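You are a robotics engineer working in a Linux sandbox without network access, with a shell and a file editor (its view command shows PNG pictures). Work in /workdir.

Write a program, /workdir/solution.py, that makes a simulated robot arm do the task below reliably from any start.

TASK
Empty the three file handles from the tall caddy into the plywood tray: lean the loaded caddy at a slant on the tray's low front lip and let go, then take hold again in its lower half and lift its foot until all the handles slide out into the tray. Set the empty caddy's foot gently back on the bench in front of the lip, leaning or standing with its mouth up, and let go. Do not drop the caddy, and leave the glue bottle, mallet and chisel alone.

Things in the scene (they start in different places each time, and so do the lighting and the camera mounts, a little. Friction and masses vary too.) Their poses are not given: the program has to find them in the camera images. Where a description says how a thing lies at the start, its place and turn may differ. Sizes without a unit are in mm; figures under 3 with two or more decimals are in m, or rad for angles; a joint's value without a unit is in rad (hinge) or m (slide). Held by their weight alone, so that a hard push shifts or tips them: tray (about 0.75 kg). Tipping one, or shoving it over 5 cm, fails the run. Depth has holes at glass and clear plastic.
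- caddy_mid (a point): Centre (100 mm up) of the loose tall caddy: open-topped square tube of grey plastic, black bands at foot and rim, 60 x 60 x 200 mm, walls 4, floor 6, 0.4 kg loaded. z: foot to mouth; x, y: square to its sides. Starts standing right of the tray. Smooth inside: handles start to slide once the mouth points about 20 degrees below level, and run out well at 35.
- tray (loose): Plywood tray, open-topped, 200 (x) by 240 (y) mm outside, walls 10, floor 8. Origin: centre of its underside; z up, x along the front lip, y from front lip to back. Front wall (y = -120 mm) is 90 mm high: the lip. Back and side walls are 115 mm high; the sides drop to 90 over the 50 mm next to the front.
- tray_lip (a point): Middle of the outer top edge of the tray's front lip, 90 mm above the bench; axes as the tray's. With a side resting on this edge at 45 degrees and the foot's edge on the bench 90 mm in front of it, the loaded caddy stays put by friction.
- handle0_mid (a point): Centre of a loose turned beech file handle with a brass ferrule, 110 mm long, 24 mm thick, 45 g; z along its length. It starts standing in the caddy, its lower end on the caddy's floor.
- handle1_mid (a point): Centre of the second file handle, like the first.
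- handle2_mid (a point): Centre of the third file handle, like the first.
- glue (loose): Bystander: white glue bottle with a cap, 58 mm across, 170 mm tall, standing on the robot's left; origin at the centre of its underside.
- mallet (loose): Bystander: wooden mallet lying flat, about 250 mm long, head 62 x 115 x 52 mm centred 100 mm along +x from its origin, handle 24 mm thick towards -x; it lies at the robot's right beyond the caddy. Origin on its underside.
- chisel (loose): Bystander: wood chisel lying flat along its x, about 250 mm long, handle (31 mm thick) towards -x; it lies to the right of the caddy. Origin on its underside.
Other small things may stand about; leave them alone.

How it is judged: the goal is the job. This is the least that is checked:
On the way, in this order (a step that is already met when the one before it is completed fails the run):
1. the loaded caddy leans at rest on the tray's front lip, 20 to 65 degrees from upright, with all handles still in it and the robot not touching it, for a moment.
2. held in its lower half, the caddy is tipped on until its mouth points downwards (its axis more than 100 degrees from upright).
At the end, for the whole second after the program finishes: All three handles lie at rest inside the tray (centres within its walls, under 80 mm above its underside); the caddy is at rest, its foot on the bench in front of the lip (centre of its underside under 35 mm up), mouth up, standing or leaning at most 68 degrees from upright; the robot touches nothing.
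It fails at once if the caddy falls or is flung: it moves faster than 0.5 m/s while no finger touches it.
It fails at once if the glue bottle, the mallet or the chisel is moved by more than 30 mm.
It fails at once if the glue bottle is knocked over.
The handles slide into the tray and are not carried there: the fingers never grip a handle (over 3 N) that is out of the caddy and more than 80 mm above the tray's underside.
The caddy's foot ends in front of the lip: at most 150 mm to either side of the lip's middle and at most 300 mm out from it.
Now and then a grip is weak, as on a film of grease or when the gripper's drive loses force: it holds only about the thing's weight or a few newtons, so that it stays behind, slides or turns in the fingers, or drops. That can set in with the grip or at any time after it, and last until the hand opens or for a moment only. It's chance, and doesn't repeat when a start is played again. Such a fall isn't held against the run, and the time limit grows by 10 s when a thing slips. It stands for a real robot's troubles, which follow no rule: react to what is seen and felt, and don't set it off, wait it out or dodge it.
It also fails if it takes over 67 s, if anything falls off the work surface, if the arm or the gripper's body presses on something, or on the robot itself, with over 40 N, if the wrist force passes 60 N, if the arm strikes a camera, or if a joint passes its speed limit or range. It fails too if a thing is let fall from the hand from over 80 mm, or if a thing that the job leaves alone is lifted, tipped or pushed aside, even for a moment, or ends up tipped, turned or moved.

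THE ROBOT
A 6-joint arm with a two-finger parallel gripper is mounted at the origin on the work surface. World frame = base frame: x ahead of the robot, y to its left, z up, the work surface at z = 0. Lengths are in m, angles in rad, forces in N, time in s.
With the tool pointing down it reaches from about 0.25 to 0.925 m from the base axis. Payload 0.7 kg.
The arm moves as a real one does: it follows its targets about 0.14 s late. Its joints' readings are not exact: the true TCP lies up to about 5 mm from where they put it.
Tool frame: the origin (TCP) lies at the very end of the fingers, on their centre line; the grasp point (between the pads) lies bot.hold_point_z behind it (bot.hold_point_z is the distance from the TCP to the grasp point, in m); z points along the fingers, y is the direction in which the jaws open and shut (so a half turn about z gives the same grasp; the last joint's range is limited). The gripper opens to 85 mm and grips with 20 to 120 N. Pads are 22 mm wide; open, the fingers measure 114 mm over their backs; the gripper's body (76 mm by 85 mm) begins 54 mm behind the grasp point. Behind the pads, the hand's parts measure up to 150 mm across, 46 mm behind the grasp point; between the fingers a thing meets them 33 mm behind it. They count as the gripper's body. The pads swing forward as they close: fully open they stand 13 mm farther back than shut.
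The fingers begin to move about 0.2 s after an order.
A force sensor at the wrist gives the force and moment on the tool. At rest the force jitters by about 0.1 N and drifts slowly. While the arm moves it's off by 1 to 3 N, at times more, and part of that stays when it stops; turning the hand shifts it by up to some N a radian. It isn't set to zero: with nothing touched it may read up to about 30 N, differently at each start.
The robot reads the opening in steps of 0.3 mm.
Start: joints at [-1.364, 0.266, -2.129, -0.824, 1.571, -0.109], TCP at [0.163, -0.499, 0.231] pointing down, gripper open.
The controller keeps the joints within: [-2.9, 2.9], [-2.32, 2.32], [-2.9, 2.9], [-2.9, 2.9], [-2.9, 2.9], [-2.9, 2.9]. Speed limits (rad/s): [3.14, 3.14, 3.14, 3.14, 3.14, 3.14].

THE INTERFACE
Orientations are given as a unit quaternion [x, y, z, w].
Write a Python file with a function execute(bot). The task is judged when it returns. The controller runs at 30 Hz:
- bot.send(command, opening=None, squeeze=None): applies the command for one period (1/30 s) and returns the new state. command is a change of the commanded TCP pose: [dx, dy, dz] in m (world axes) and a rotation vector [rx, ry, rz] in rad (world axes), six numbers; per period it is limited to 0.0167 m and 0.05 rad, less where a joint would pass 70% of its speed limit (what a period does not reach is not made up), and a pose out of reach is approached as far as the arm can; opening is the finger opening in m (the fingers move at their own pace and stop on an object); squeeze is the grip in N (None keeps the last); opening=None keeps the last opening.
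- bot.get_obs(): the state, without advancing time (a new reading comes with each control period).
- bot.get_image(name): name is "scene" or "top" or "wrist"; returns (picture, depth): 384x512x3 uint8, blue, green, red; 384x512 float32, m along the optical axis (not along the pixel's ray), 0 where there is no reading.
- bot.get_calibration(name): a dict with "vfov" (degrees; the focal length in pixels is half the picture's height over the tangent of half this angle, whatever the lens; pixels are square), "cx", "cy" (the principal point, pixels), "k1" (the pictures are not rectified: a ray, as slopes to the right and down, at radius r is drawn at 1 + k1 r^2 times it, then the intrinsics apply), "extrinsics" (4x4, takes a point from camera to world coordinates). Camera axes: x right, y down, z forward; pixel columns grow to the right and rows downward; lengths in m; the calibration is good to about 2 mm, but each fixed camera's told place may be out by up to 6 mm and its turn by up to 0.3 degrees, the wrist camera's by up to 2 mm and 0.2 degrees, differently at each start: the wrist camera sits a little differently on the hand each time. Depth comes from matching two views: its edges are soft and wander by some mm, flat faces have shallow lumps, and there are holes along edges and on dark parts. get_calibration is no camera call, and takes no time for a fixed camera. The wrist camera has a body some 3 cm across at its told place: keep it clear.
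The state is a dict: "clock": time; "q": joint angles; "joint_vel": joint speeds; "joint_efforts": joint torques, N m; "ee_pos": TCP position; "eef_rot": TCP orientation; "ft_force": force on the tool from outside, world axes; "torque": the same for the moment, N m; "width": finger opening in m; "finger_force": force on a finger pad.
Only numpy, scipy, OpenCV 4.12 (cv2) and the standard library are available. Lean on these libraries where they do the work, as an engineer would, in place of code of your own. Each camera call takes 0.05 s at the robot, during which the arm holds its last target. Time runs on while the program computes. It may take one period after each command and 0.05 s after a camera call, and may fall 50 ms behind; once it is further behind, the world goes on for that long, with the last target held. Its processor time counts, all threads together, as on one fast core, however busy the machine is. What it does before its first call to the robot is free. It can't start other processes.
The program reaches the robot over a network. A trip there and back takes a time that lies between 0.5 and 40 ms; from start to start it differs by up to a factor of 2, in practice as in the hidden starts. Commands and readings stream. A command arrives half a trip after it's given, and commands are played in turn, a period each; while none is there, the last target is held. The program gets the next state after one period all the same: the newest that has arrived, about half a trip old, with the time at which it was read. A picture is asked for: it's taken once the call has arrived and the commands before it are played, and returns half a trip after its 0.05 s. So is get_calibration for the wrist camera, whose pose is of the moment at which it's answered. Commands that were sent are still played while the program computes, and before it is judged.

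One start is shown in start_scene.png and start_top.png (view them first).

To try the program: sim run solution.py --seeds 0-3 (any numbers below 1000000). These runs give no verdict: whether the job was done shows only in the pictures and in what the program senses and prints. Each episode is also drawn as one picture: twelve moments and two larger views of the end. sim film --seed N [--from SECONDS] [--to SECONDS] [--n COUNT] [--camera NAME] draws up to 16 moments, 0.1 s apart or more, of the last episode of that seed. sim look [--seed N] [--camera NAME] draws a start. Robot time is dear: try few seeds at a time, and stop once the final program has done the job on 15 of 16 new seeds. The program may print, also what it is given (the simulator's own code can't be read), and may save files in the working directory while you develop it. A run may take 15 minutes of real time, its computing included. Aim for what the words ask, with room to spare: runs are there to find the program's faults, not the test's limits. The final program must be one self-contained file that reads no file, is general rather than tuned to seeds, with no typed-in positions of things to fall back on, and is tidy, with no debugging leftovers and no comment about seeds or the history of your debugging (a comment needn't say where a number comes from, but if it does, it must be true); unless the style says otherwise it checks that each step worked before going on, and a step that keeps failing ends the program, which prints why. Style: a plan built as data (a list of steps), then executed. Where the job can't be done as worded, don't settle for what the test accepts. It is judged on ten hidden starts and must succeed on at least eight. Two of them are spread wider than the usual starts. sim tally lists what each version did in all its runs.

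View /workdir/start_scene.png

View /workdir/start_top.png

```bash
cd /workdir; ls -la; sim --help; sim run --help; sim look --help; sim film --help; nproc; python3 -V
```

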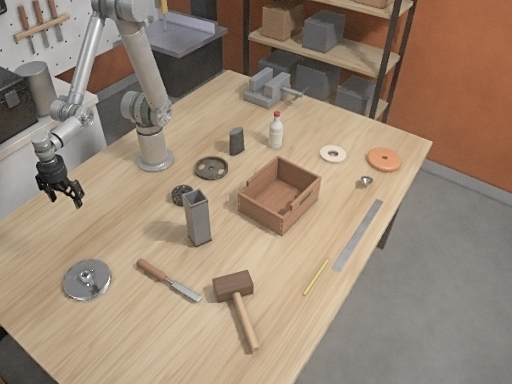

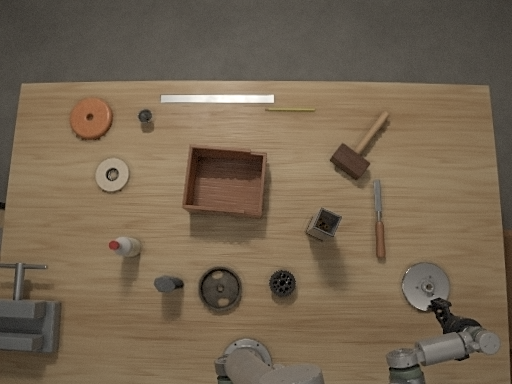

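```text
total 544
drwxr-xr-x  3 agent agent   4096 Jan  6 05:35 .
drwxr-xr-x 23 root  root    4096 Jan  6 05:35 ..
drwxr-xr-x  2 agent agent   4096 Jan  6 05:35 pics
-rw-r--r--  1 agent agent 279537 Jan  1  1970 start_scene.png
-rw-r--r--  1 agent agent 258881 Jan  1  1970 start_top.png
usage: sim [-h] {run,look,film,tally} ...

positional arguments:
  {run,look,film,tally}

options:
  -h, --help            show this help message and exit
usage: sim run [-h] [--seeds SEEDS] [--film] program

positional arguments:
  program

options:
  -h, --help     show this help message and exit
  --seeds SEEDS
  --film
usage: sim look [-h] [--seed SEED] [--camera CAMERA]

options:
  -h, --help       show this help message and exit
  --seed SEED
  --camera CAMERA
usage: sim film [-h] [--seed SEED] [--from START] [--to STOP] [--n N]
                [--camera CAMERA]

options:
  -h, --help       show this help message and exit
  --seed SEED
  --from START
  --to STOP
  --n N
  --camera CAMERA
4
Python 3.13.15
```

```bash
cd /workdir; mkdir -p data; cat > grab.py <<'E'
import numpy as np, pickle, time, os
def execute(bot):
    d={'obs':bot.get_obs(),'hp':bot.hold_point_z}
    for n in ['scene','top','wrist']:
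        d[n]=[bot.get_image(n) for _ in range(3)]; d[n+'_cal']=bot.get_calibration(n)
    k=int(abs(d['top_cal']['extrinsics'][0][3])*1e7)
    pickle.dump(d,open(f'/workdir/data/s{k}.pkl','wb'))
    print(k,d['obs'],d['hp'],[d[n+'_cal'] for n in ['scene','top','wrist']], [a for a in dir(bot) if a[0]!='_'])
E
sim run grab.py --seeds 0; sim look --seed 1; ls pics data
```

```text
seed 0: ran (1.87 s)
  peaks (forces smoothed over 0.04 s; joint_speed as a share of its limit): {'wrist_N': 0.01, 'joint_speed': 0.0}
  printed:
    3356939 {'clock': 0.0, 'q': array([-1.36410413,  0.26620778, -2.12905803, -0.82313585,  1.57080173,
           -0.10911067]), 'joint_vel': array([ 0.00102255, -0.00067941, -0.002414  , -0.00130108, -0.0019298 ,
           -0.00027435]), 'joint_efforts': array([ 7.86270931e-03, -2.16961504e+01,  9.11473194e+00, -2.51708359e+00,
           -5.18748537e-03,  3.79128431e-03]), 'ee_pos': array([ 0.162981  , -0.49872815,  0.23079353]), 'eef_rot': array([ 8.09499583e-01, -5.87120074e-01, -4.92130057e-04, -4.49953619e-04]), 'ft_force': array([  4.63836505,   8.91520569, -14.93298614]), 'torque': array([ 0.29660709, -0.01829483,  0.08234429]), 'finger_force': 0.0, 'width': 0.08532} 0.0187 [{'vfov': 51.15315134339521, 'cx': 255.5004346672808, 'cy': 196.7678576920135, 'k1': -0.13951978661162592, 'extrinsics': array([[ 8.33528068e-01,  3.93239293e-01, -3.88064194e-01,
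             1.06413929e+00],
           [ 5.52476445e-01, -5.92190891e-01,  5.86583095e-01,
            -8.60203445e-01],
           [ 8.59440451e-04, -7.03329800e-01, -7.10863175e-01,
             1.08271622e+00],
           [ 0.00000000e+00,  0.00000000e+00,  0.00000000e+00,
             1.00000000e+00]])}, {'vfov': 53.557286250816674, 'cx': 257.6424320023566, 'cy': 201.61550567061872, 'k1': -0.07422488495584752, 'extrinsics': array([[-0.00730462, -0.98530847,  0.17062782,  0.33569391],
           [-0.99997177,  0.00689658, -0.00298399, -0.04675361],
           [ 0.0017634 , -0.1706448 , -0.98533103,  1.21079505],
           [ 0.        ,  0.        ,  0.        ,  1.        ]])}, {'vfov': 55.257230694279855, 'cx': 255.19451380467333, 'cy': 195.02928097396105, 'k1': -0.04188546613878386, 'extrinsics': array([[-9.50368902e-01, -2.96591283e-01, -9.39817032e-02,
             2.04606119e-01],
           [-3.11125294e-01,  9.06004311e-01,  2.86979511e-01,
            -5.66406144e-01],
           [ 3.22068312e-05,  3.01976488e-01, -9.53315373e-01,
             3.73389571e-01],
           [ 0.00000000e+00,  0.00000000e+00,  0.00000000e+00,
             1.00000000e+00]])}] ['Unreachable', 'get_calibration', 'get_image', 'get_obs', 'hold_point_z', 'send']
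1 run
picture: /workdir/pics/look_1.png
data:
s3356939.pkl

pics:
look_1.png
```

```bash
cd /workdir; sed -i 's/^    print(k.*/    print(k)/' grab.py; sim run grab.py --seeds 1-11 | grep -v peaks | tr '\n' ' '; ls pics data
```

View /workdir/pics/look_1.png

```text
seed 1: ran (1.91 s)   printed:     3181878 seed 2: ran (1.93 s)   printed:     3296172 seed 3: ran (1.94 s)   printed:     3426470 seed 4: ran (1.91 s)   printed:     3192439 seed 5: ran (1.92 s)   printed:     3281411 seed 6: ran (1.87 s)   printed:     3553077 seed 7: ran (1.86 s)   printed:     3149841 seed 8: ran (1.92 s)   printed:     3501407 seed 9: ran (1.87 s)   printed:     3285538 seed 10: ran (1.86 s)   printed:     3549946 seed 11: ran (1.93 s)   printed:     3251495 11 run data:
s3149841.pkl
s3181878.pkl
s3192439.pkl
s3251495.pkl
s3281411.pkl
s3285538.pkl
s3296172.pkl
s3356939.pkl
s3426470.pkl
s3501407.pkl
s3549946.pkl
s3553077.pkl

pics:
look_1.png
```

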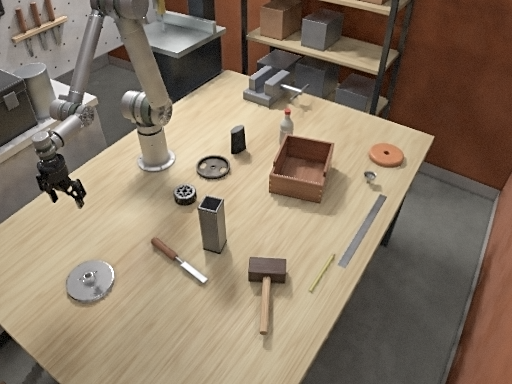

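```bash
cd /workdir; i=0; for k in 3356939 3181878 3296172 3426470 3192439 3281411 3553077 3149841 3501407 3285538 3549946 3251495; do mv data/s$k.pkl data/seed$i.pkl; i=$((i+1)); done
cat > viz.py <<'E'
import numpy as np, cv2, pickle
def cloud(depth,cal):
    h,w=depth.shape; f=h/2/np.tan(np.radians(cal['vfov'])/2)
    u,v=np.meshgrid(np.arange(w),np.arange(h))
    xd=(u-cal['cx'])/f; yd=(v-cal['cy'])/f
    x,y=xd.copy(),yd.copy()
    for _ in range(10):
        s=1+cal['k1']*(x*x+y*y); x=xd/s;y=yd/s
    P=np.stack([x*depth,y*depth,depth],-1)
    T=np.array(cal['extrinsics']); return P@T[:3,:3].T+T[:3,3]
if __name__=='__main__':
    ims=[]
    for s in range(12):
        d=pickle.load(open(f'data/seed{s}.pkl','rb')); ims.append(d['top'][0][0][50:])
    cv2.imwrite('pics/tops.png',np.vstack([np.hstack(ims[i:i+3]) for i in range(0,12,3)]))
    rows=[]
    for s in [0,1]:
        d=pickle.load(open(f'data/seed{s}.pkl','rb'));row=[]
        for n in ['top','scene']:
            dep=d[n][0][1];P=cloud(dep,d[n+'_cal'])
            z=np.clip((P[...,2]+.02)/.24*255,0,255).astype('u1');c=cv2.applyColorMap(z,cv2.COLORMAP_TURBO);c[dep==0]=0
            row.append(cv2.resize(c[80:340,100:420],None,fx=2.5,fy=2.5,interpolation=0))
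            m=(abs(P[...,2])<.01)&(dep>0)&(d[n][1][1]>0); print(n,P[m][:,2].mean(),P[m][:,2].std(),np.std((dep-d[n][1][1])[m]))
        rows.append(np.hstack(row))
    cv2.imwrite('pics/h.png',np.vstack(rows))
E
python3 viz.py; python3 -c "import matplotlib"
```

View /workdir/pics/tops.png

View /workdir/pics/h.png

```text
top -0.0010844898520747026 0.003106616527655526 0.0035559495
scene 0.007221354312618734 0.0024399318540642622 0.004838329
top -0.0004212440154872873 0.0037793642498684062 0.003604207
scene 0.0002712743276304619 0.003234081345003269 0.0049652127
Traceback (most recent call last):
  File "<string>", line 1, in <module>
    import matplotlib
ModuleNotFoundError: No module named 'matplotlib'
```

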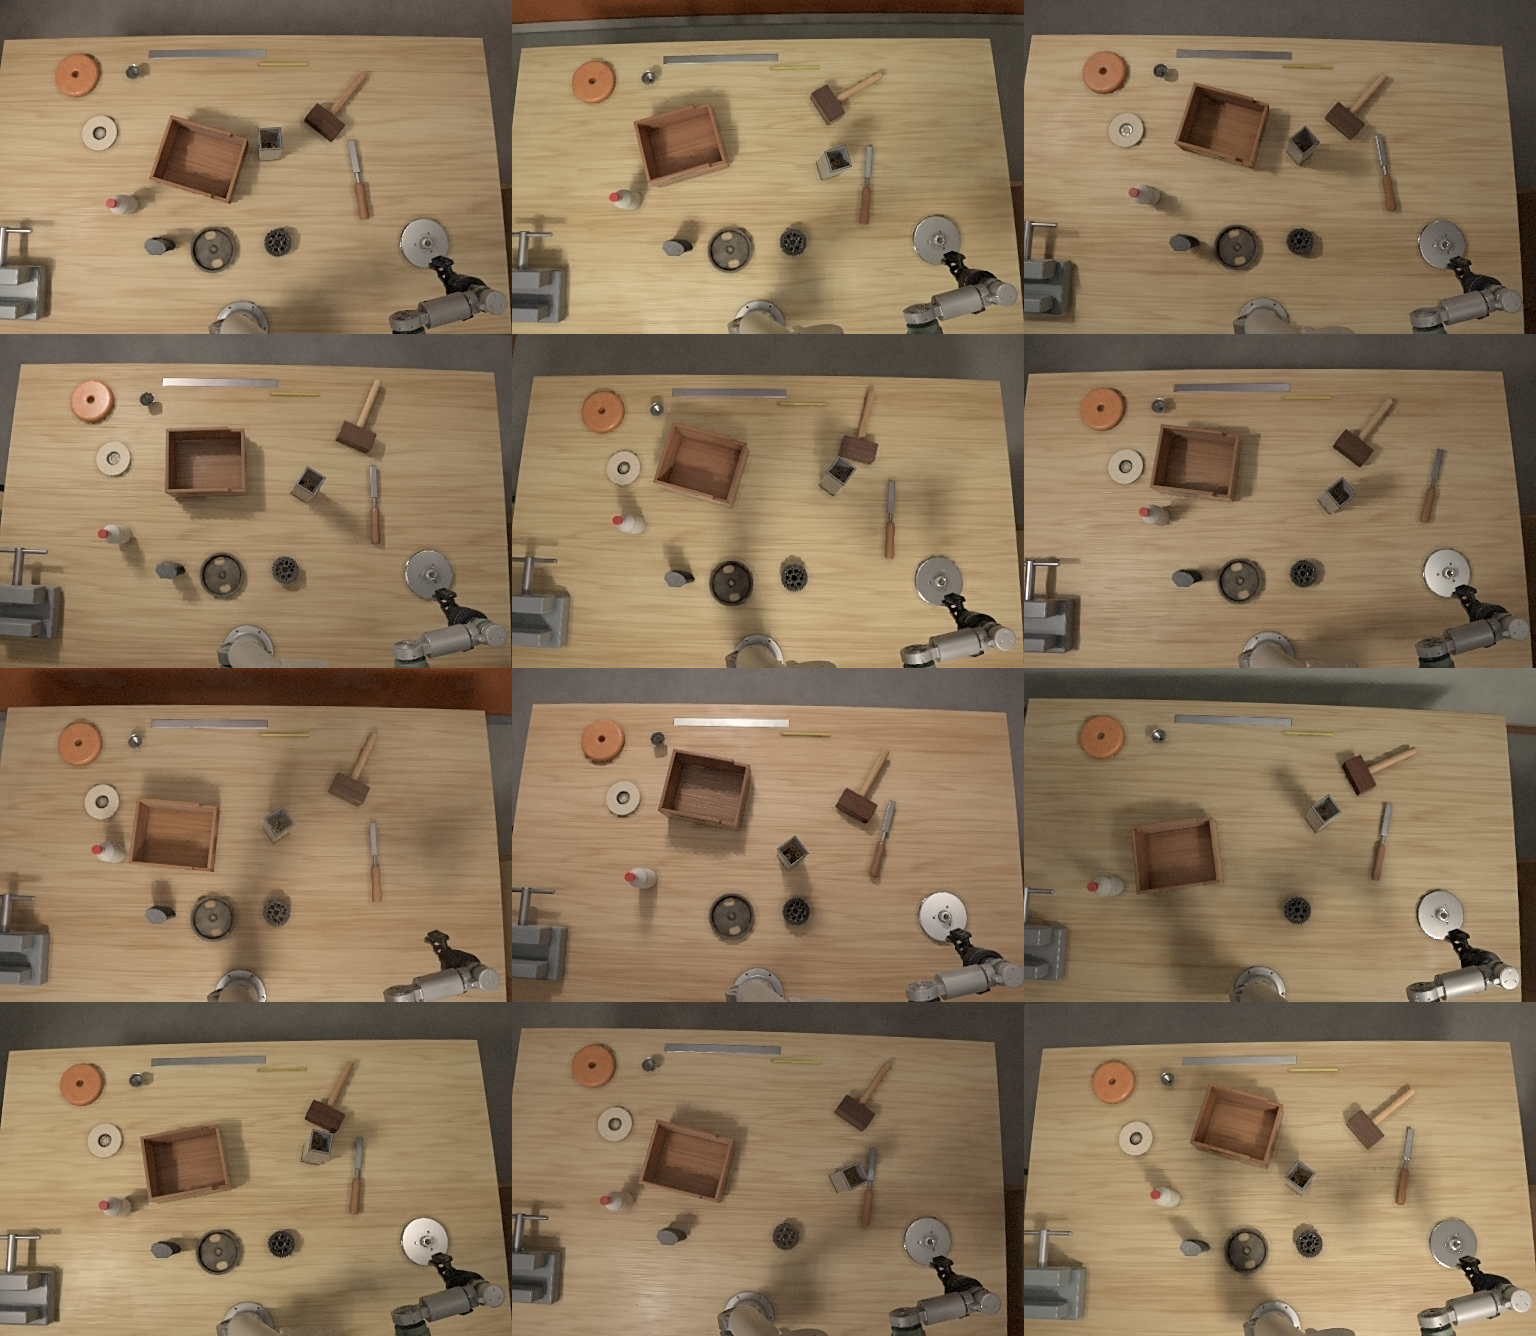

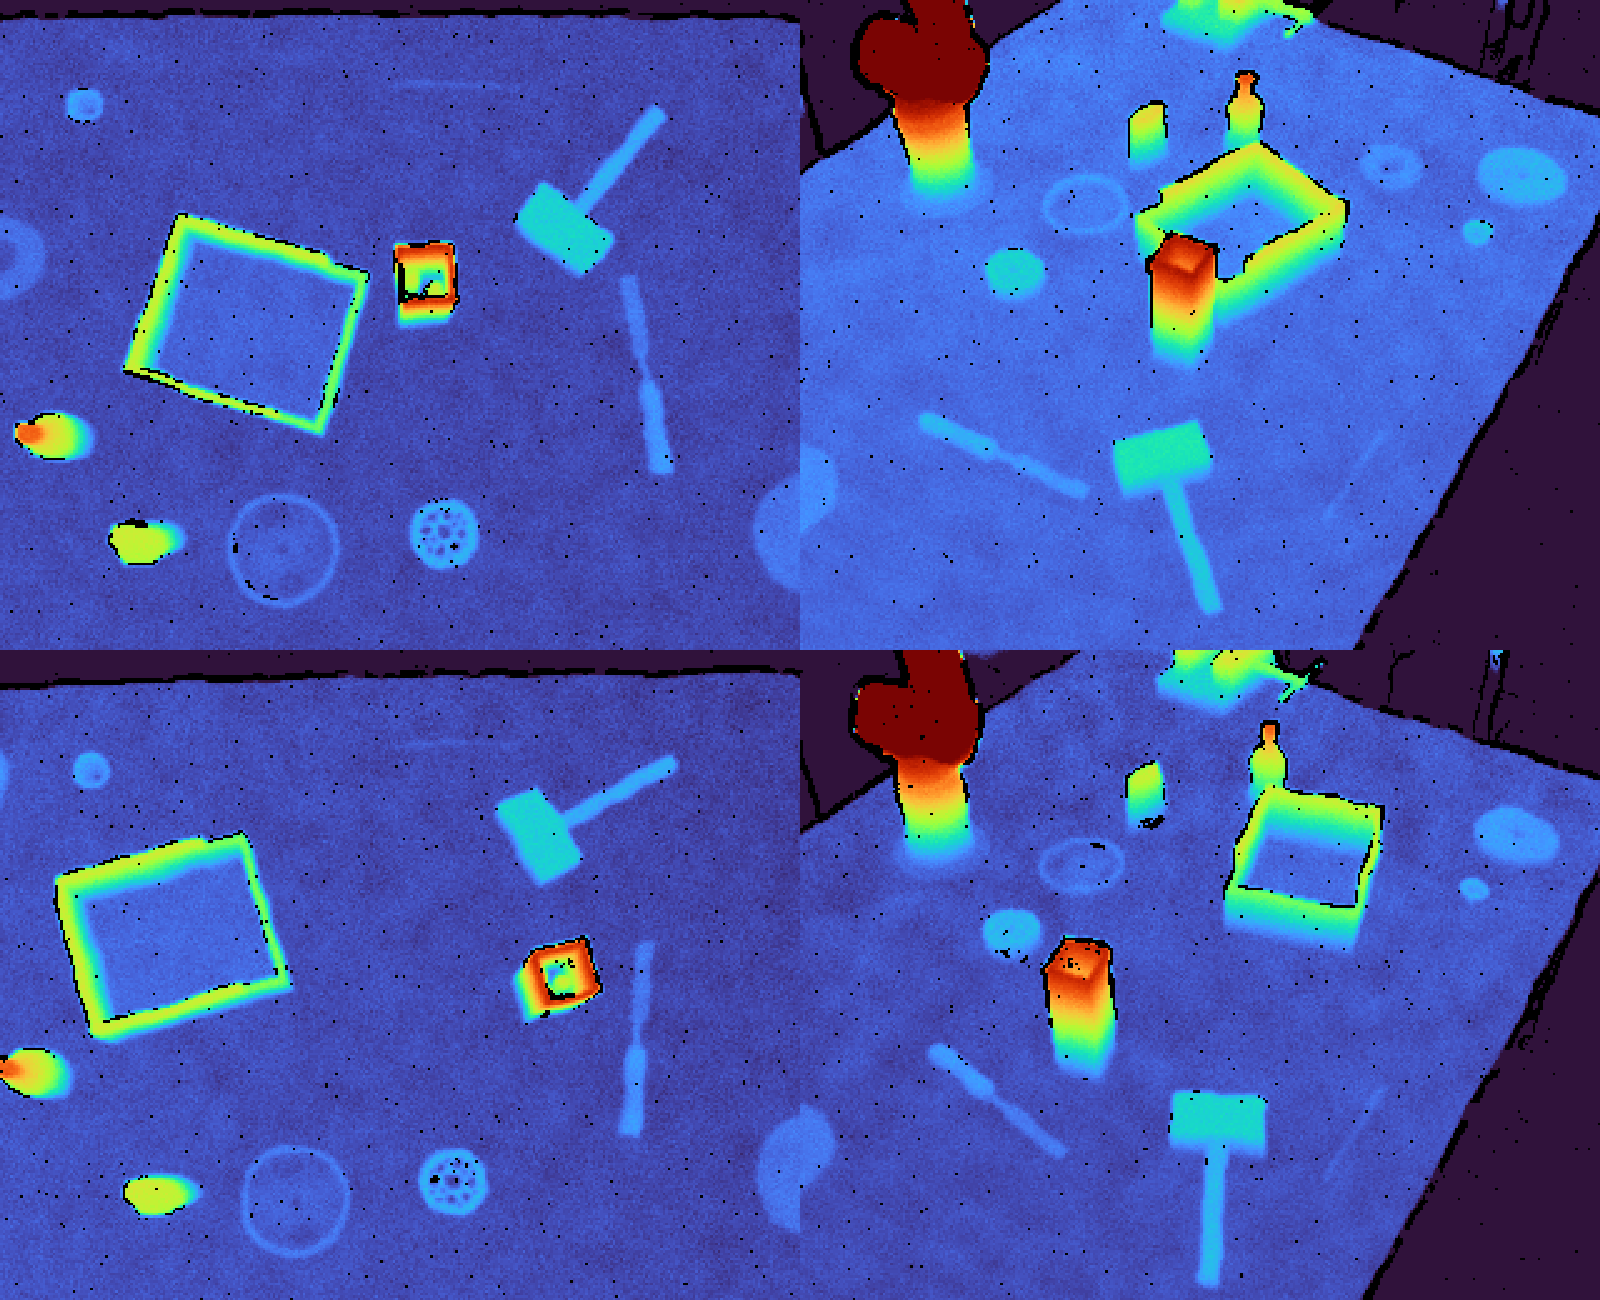

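```bash
cd /workdir; cat > p_geom.py <<'E'
"""Empty the file handles from the caddy into the tray, by way of the tray's front lip.

Poses are 4x4 matrices. The caddy's frame has its origin at the centre of its underside and z
towards the mouth. The lip's frame lies on the bench under the lip's outer edge, y into the tray.
A tilt is the caddy's angle from upright, towards the tray. The job itself is PLAN, at the end.
"""
from collections import Counter, namedtuple

import cv2
import numpy as np
from scipy import ndimage
from scipy.optimize import least_squares
from scipy.spatial import cKDTree
from scipy.spatial.transform import Rotation

cv2.setNumThreads(1)

CADDY_HALF, CADDY_LENGTH, CADDY_WALL, CADDY_FLOOR = 0.030, 0.200, 0.004, 0.006
TRAY_HALF_X, TRAY_HALF_Y, TRAY_WALL, TRAY_FLOOR = 0.100, 0.120, 0.010, 0.008
TRAY_HEIGHT, LIP_HEIGHT, LIP_NOTCH = 0.115, 0.090, 0.050


class StepFailed(Exception):
    """A step did not have its effect; it may be tried again."""


# ---------------------------------------------------------------- geometry

def pose(position=(0, 0, 0), rotvec=(0, 0, 0)):
    matrix = np.eye(4)
    matrix[:3, :3] = Rotation.from_rotvec(rotvec).as_matrix()
    matrix[:3, 3] = position
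    return matrix


def shift(x=0.0, y=0.0, z=0.0):
    return pose((x, y, z))


def turn(x=0.0, y=0.0, z=0.0):
    return pose(rotvec=(x, y, z))


def to_world(frame, points):
    return np.asarray(points) @ frame[:3, :3].T + frame[:3, 3]


def to_local(frame, points):
    return (np.asarray(points) - frame[:3, 3]) @ frame[:3, :3]


def difference(start, end):
    """Translation and rotation vector, in world axes, that take start to end."""
    return end[:3, 3] - start[:3, 3], Rotation.from_matrix(end[:3, :3] @ start[:3, :3].T).as_rotvec()


def heading(vector):
    return np.arctan2(vector[1], vector[0])


def wrap(angle):
    return (angle + np.pi) % (2 * np.pi) - np.pi


def tilt_of(caddy):
    return np.arccos(np.clip(caddy[2, 2], -1, 1))


def middle_of(caddy):
    return to_world(caddy, (0, 0, CADDY_LENGTH / 2))


def thin(points, count):
    return points[np.linspace(0, len(points) - 1, min(count, len(points))).astype(int)]


class Shape:
    """A rigid thing made of axis-aligned boxes, each given as (low corner, high corner)."""

    def __init__(self, boxes):
        self.boxes = np.array(boxes, float)
        faces, normals = [], []
        for box in self.boxes:
            for axis in range(3):
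                for side in range(2):
                    face = box.copy()
                    face[:, axis] = box[side, axis]
                    faces.append(face)
                    normals.append(np.eye(3)[axis] * (2 * side - 1))
        self.faces, self.normals = np.array(faces), np.array(normals)

    @staticmethod
    def _nearest(points, boxes):
        gaps = points[:, None] - np.clip(points[:, None], boxes[:, 0], boxes[:, 1])
        return gaps[np.arange(len(points)), np.einsum("ijk,ijk->ij", gaps, gaps).argmin(1)]

    def distance(self, points):
        return np.linalg.norm(self._nearest(points, self.boxes), axis=1)

    def offsets(self, points, eye):
        """Vectors to the points from the nearest of the faces that are turned towards the eye."""
        facing = np.sum((eye - self.faces[:, 0]) * self.normals, axis=1) > 0
        return self._nearest(points, self.faces[facing])

    def ranges(self, eye, directions):
        """How far each ray from the eye runs before it meets the shape (inf if it misses)."""
        slabs = (self.boxes - eye) / (directions[:, None, None] + 1e-12)
        enter, leave = slabs.min(2).max(2), slabs.max(2).min(2)
        return np.where(enter < leave, enter, np.inf).min(1)


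def caddy_shape():
    out, inner, top = CADDY_HALF, CADDY_HALF - CADDY_WALL, CADDY_LENGTH
    return Shape([[(-out, -out, 0), (out, out, CADDY_FLOOR)],
                  [(-out, -out, 0), (-inner, out, top)], [(inner, -out, 0), (out, out, top)],
                  [(-out, -out, 0), (out, -inner, top)], [(-out, inner, 0), (out, out, top)]])


def tray_shape():
    x, y, wall = TRAY_HALF_X, TRAY_HALF_Y, TRAY_WALL
    boxes = [[(-x, -y, 0), (x, y, TRAY_FLOOR)],
             [(-x, -y, 0), (x, wall - y, LIP_HEIGHT)], [(-x, y - wall, 0), (x, y, TRAY_HEIGHT)]]
    for left in (-x, x - wall):
        boxes += [[(left, -y, 0), (left + wall, LIP_NOTCH - y, LIP_HEIGHT)],
                  [(left, LIP_NOTCH - y, 0), (left + wall, y, TRAY_HEIGHT)]]
    return Shape(boxes)


CADDY, TRAY = caddy_shape(), tray_shape()

# ---------------------------------------------------------------- vision

View = namedtuple("View", "eye points")
ON_BENCH, ANY_WAY = [0, 1, 5], [0, 1, 2, 3, 4, 5]
CELL = 0.005
GRID_LOW, GRID_SIZE = np.array([0.0, -0.7]), (200, 280)


def fit(shape, guess, views, free=ANY_WAY, scales=(0.012, 0.006, 0.003), count=500):
    """Robust iterative closest point fit of the shape's pose to the views."""
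    views = [View(view.eye, thin(view.points, count)) for view in views if len(view.points)]
    if not views:
        return guess
    centre = (shape.boxes.min((0, 1)) + shape.boxes.max((0, 1))) / 2
    damping = np.diag([1, 1, 1, 0.003, 0.003, 0.003])[np.ix_(free, free)]
    for scale in np.repeat(scales, 5):
        local = [to_local(guess, view.points) for view in views]
        gaps = np.vstack([shape.offsets(p, to_local(guess, v.eye)) for p, v in zip(local, views)])
        errors = np.linalg.norm(gaps, axis=1)
        normals = gaps / (errors[:, None] + 1e-12)
        jacobian = np.hstack([normals, np.cross(np.vstack(local) - centre, normals)])[:, free]
        weighted = jacobian.T / (1 + (errors / scale) ** 2 / 2) ** 2
        step = np.zeros(6)
        step[free] = np.linalg.solve(weighted @ jacobian + damping, weighted @ errors)
        guess = guess @ pose(centre + step[:3], step[3:]) @ pose(-centre)
    return guess


def agreement(shape, frame, views, tolerance=0.008):
    """Counts of the depth readings that lie on the shape so placed, and that pass through it."""
    on = through = 0
    corners = shape.boxes.min((0, 1)), shape.boxes.max((0, 1))
    centre, radius = np.mean(corners, axis=0), np.linalg.norm(corners[1] - corners[0]) / 2
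    for view in views:
        eye = to_local(frame, view.eye)
        rays = to_local(frame, view.points) - eye
        seen = np.linalg.norm(rays, axis=1)
        rays /= seen[:, None]
        close = np.sum((centre - eye) ** 2) - (rays @ (centre - eye)) ** 2 < radius ** 2
        beyond = seen[close] - shape.ranges(eye, rays[close])
        on += np.sum(abs(beyond) < tolerance)
        through += np.sum(beyond > 2 * tolerance)
    return on, through


def select(views, keep):
    return [View(view.eye, view.points[keep(view.points)]) for view in views]


def merged(views):
    return np.vstack([view.points for view in views])


def cells(points):
    index = ((points[:, :2] - GRID_LOW) / CELL).astype(int)
    return tuple(np.clip(index, 0, np.array(GRID_SIZE) - 1).T)


def footprint(points):
    grid = np.zeros(GRID_SIZE, np.float32)
    grid[cells(points)] = 1
    return grid


def over_tray(tray, points, margin):
    local = abs(to_local(tray, points))
    return (local[:, 0] < TRAY_HALF_X + margin) & (local[:, 1] < TRAY_HALF_Y + margin)


def bench_plane(points):
    """Coefficients of z = a x + b y + c for the bench as these points show it."""
    low = thin(points[abs(points[:, 2]) < 0.02], 1500)
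    design = np.column_stack([low[:, :2], np.ones(len(low))])
    return least_squares(lambda c: design @ c - low[:, 2], [0, 0, np.median(low[:, 2])],
                         jac=lambda c: design.copy(), loss="cauchy", f_scale=0.003).x


def fit_tray(guess, views):
    walls = select(views, lambda p: (p[:, 2] > 0.025) & (p[:, 2] < 0.125) & over_tray(guess, p, 0.025))
    return fit(TRAY, guess, walls, ON_BENCH, count=400)


def find_tray(views):
    """Match the outline of the walls at every turn, then tell front from back by the notch."""
    points = merged(views)
    walls = footprint(points[(points[:, 2] > 0.06) & (points[:, 2] < 0.125)])
    span = np.arange(-36, 37) * CELL
    patch = np.stack(np.meshgrid(span, span, [0.0], indexing="ij"), -1).reshape(-1, 3)
    matches = []
    for yaw in np.radians(np.arange(-90, 90, 4)):
        outer, inner = (over_tray(turn(z=yaw), patch, margin) for margin in (0.004, -0.014))
        kernel = (outer - 1.3 * inner).reshape(len(span), -1).astype(np.float32)
        _, score, _, (column, row) = cv2.minMaxLoc(cv2.filter2D(walls, -1, kernel, borderType=cv2.BORDER_CONSTANT))
        matches.append((score, row, column, yaw))
    _, row, column, yaw = max(matches)
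    guess = shift(*(GRID_LOW + CELL * np.array([row + 0.5, column + 0.5]))) @ turn(z=yaw)
    tray = fit_tray(guess, views)
    tray = max((tray, tray @ turn(z=np.pi)), key=lambda t: np.subtract(*agreement(TRAY, t, views)))
    on, through = agreement(TRAY, tray, views)
    if on < 4 * through + 100:
        raise StepFailed("the tray is not to be seen")
    return fit_tray(tray, views)


def end_for_end(caddy):
    return caddy @ shift(z=CADDY_LENGTH) @ turn(x=np.pi)


def caddy_guesses(points):
    """Poses to start from for a cluster of points: upright, and along its longest extent."""
    centre = points.mean(0)
    if np.percentile(points[:, 2], 98) > 0.9 * CADDY_LENGTH:
        (x, y), _, degrees = cv2.minAreaRect(points[:, :2].astype(np.float32))
        for extra in (0, 45):
            yield shift(x, y) @ turn(z=np.radians(degrees + extra))
    axis = np.linalg.eigh(np.cov(points.T))[1][:, 2]
    centre += axis * np.mean(np.percentile((points - centre) @ axis, [2, 98]))
    frame = pose(centre - (0, 0, CADDY_HALF / 2)) @ turn(z=heading(axis)) @ turn(y=np.arccos(axis[2]))
    for roll in (0, np.pi / 4):
        yield frame @ turn(z=roll) @ shift(z=-CADDY_LENGTH / 2)


def find_caddy(candidates, views):
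    """The pose, in any attitude, of the caddy among the candidate points."""
    labels, _ = ndimage.label(footprint(merged(candidates)), np.ones((3, 3)))
    poses = []
    for label, size in Counter(labels[cells(merged(candidates))]).most_common(8):
        cluster = select(candidates, lambda p: labels[cells(p)] == label)
        points = merged(cluster)
        if size > 60 and np.linalg.norm(np.ptp(points, axis=0)) > CADDY_LENGTH / 2:
            poses += [fit(CADDY, guess, cluster, count=120) for guess in caddy_guesses(points)]
    if not poses:
        raise StepFailed("the caddy is not to be seen")
    def support(caddy):
        return np.subtract(*agreement(CADDY, caddy, views))
    best = max(poses, key=support)
    return max((best, end_for_end(best)), key=support)


class Camera:
    """Turns depth pictures into points over the bench."""

    def __init__(self, bot, name, stride):
        self.bot, self.name, self.stride = bot, name, stride
        calibration = bot.get_calibration(name)
        focal = 192 / np.tan(np.radians(calibration["vfov"]) / 2)
        matrix = np.array([[focal, 0, calibration["cx"]], [0, focal, calibration["cy"]], [0, 0, 1]])
        pixels = np.stack(np.meshgrid(np.arange(0.0, 512, stride), np.arange(0.0, 384, stride)), -1)
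        slopes = cv2.undistortPoints(pixels.reshape(-1, 1, 2), matrix, np.array([calibration["k1"], 0, 0, 0]))
        self.rays = cv2.convertPointsToHomogeneous(slopes)[:, 0]
        self.correction = np.eye(4)

    def capture(self):
        """Points in the camera's own frame."""
        depth = self.bot.get_image(self.name)[1][::self.stride, ::self.stride].ravel()
        return (self.rays * depth[:, None])[depth > 0]

    def view(self):
        local = self.capture()
        frame = self.correction @ self.bot.get_calibration(self.name)["extrinsics"]
        points = to_world(frame, local)
        x, y, z = points.T
        radius = np.hypot(x, y)
        keep = (x > 0.1) & (abs(y) < 0.69) & (radius > 0.18) & (radius < 0.99) & (z > -0.03) & (z < 0.235)
        return View(frame[:3, 3], points[keep])

    def levelled_view(self):
        """A view, with this and all later ones corrected so that the bench lies at z = 0."""
        view = self.view()
        a, b, c = bench_plane(view.points)
        level = np.eye(4)
        level[2] = -a, -b, 1, -c
        self.correction = level @ self.correction
        return View(to_world(level, view.eye), to_world(level, view.points))
E
cat > t_per.py <<'E'
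from p_geom import *
import pickle,time
class B:
    def __init__(s,d): s.d=d
    def get_image(s,n): return s.d[n][0]
    def get_calibration(s,n): return s.d[n+'_cal']
np.set_printoptions(precision=4,suppress=True,linewidth=200)
for s in range(12):
    b=B(pickle.load(open(f'data/seed{s}.pkl','rb')))
    t0=time.process_time()
    cams=[Camera(b,n,1) for n in('top','scene')]
    v=[c.levelled_view() for c in cams];t1=time.process_time()
    tr=find_tray(v);t2=time.process_time()
    ts=[fit_tray(tr,[x]) for x in v]
    c=find_caddy(select(v,lambda p:(p[:,2]>0.065)&~over_tray(tr,p,0.012)),v);t3=time.process_time()
    print(s,tr[:2,3],round(np.degrees(heading(tr[:,0])),1),ts[0][:2,3]-ts[1][:2,3],*agreement(TRAY,tr,v),*agreement(TRAY,tr@turn(z=np.pi),v),'|',c[:3,3],round(np.degrees(tilt_of(c)),1),round(np.degrees(heading(c[:,0]))%90),*agreement(CADDY,c,v),*agreement(CADDY,end_for_end(c),v),np.diff([t0,t1,t2,t3]))
E
OMP_NUM_THREADS=1 python3 t_per.py
```

```text
0 [0.5045 0.1259] -16.5 [ 0.0081 -0.0002] 7091 742 6365 1104 | [ 0.5461 -0.0836 -0.0051] 0.6 4 1153 289 919 684 [0.0693 0.1924 0.1747]
1 [0.5644 0.2311] 15.6 [-0.0061  0.0106] 6493 1100 6012 1332 | [ 0.4884 -0.2283 -0.005 ] 1.2 11 1090 136 1006 502 [0.0558 0.186  0.1758]
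2 [0.6101 0.1395] -14.6 [ 0.0085 -0.0059] 6729 1239 6093 1625 | [ 0.5411 -0.0952 -0.0057] 1.9 36 874 429 813 656 [0.0466 0.1861 0.1737]
3 [0.5851 0.142 ] 3.0 [ 0.0029 -0.0046] 7173 525 6528 848 | [ 0.515  -0.1666 -0.0032] 2.0 60 1094 151 901 539 [0.0436 0.1829 0.1701]
4 [0.5985 0.1854] -14.5 [ 0.0045 -0.001 ] 7519 523 6749 958 | [ 0.5557 -0.2288 -0.0056] 1.0 54 1476 99 1167 504 [0.0423 0.1853 0.1792]
5 [0.5977 0.2148] -7.7 [0.0054 0.0037] 7052 588 6299 1019 | [ 0.4671 -0.2189 -0.0037] 6.8 36 1157 277 890 655 [0.0425 0.1891 0.1793]
6 [0.4858 0.2022] -4.0 [-0.0012 -0.0026] 7393 336 6600 737 | [ 0.5122 -0.1104 -0.0074] 1.0 34 1010 109 863 492 [0.043  0.1847 0.1741]
7 [0.6195 0.1772] -9.7 [ 0.0001 -0.0033] 7868 368 7054 807 | [ 0.4203 -0.0912 -0.0058] 0.8 39 895 131 739 540 [0.0439 0.1871 0.1449]
8 [0.4179 0.2578] 9.6 [-0.0037 -0.0017] 6908 547 6171 980 | [ 0.5421 -0.1775 -0.0019] 2.2 35 1256 153 999 572 [0.0449 0.188  0.1554]
9 [0.5167 0.1838] 10.1 [ 0.0115 -0.0029] 6534 1072 5856 1410 | [ 0.5361 -0.2141 -0.0055] 2.3 81 1130 495 1029 790 [0.048  0.1888 0.1858]
10 [0.482  0.2021] -12.1 [-0.004  -0.0046] 7146 451 6437 767 | [ 0.4442 -0.2837 -0.004 ] 0.8 26 1325 217 1131 624 [0.0445 0.1936 0.1881]
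11 [0.6203 0.112 ] -16.2 [0.002  0.0007] 8359 285 7527 753 | [ 0.4376 -0.0816 -0.0052] 3.4 51 971 179 840 532 [0.0431 0.1859 0.1689]
```

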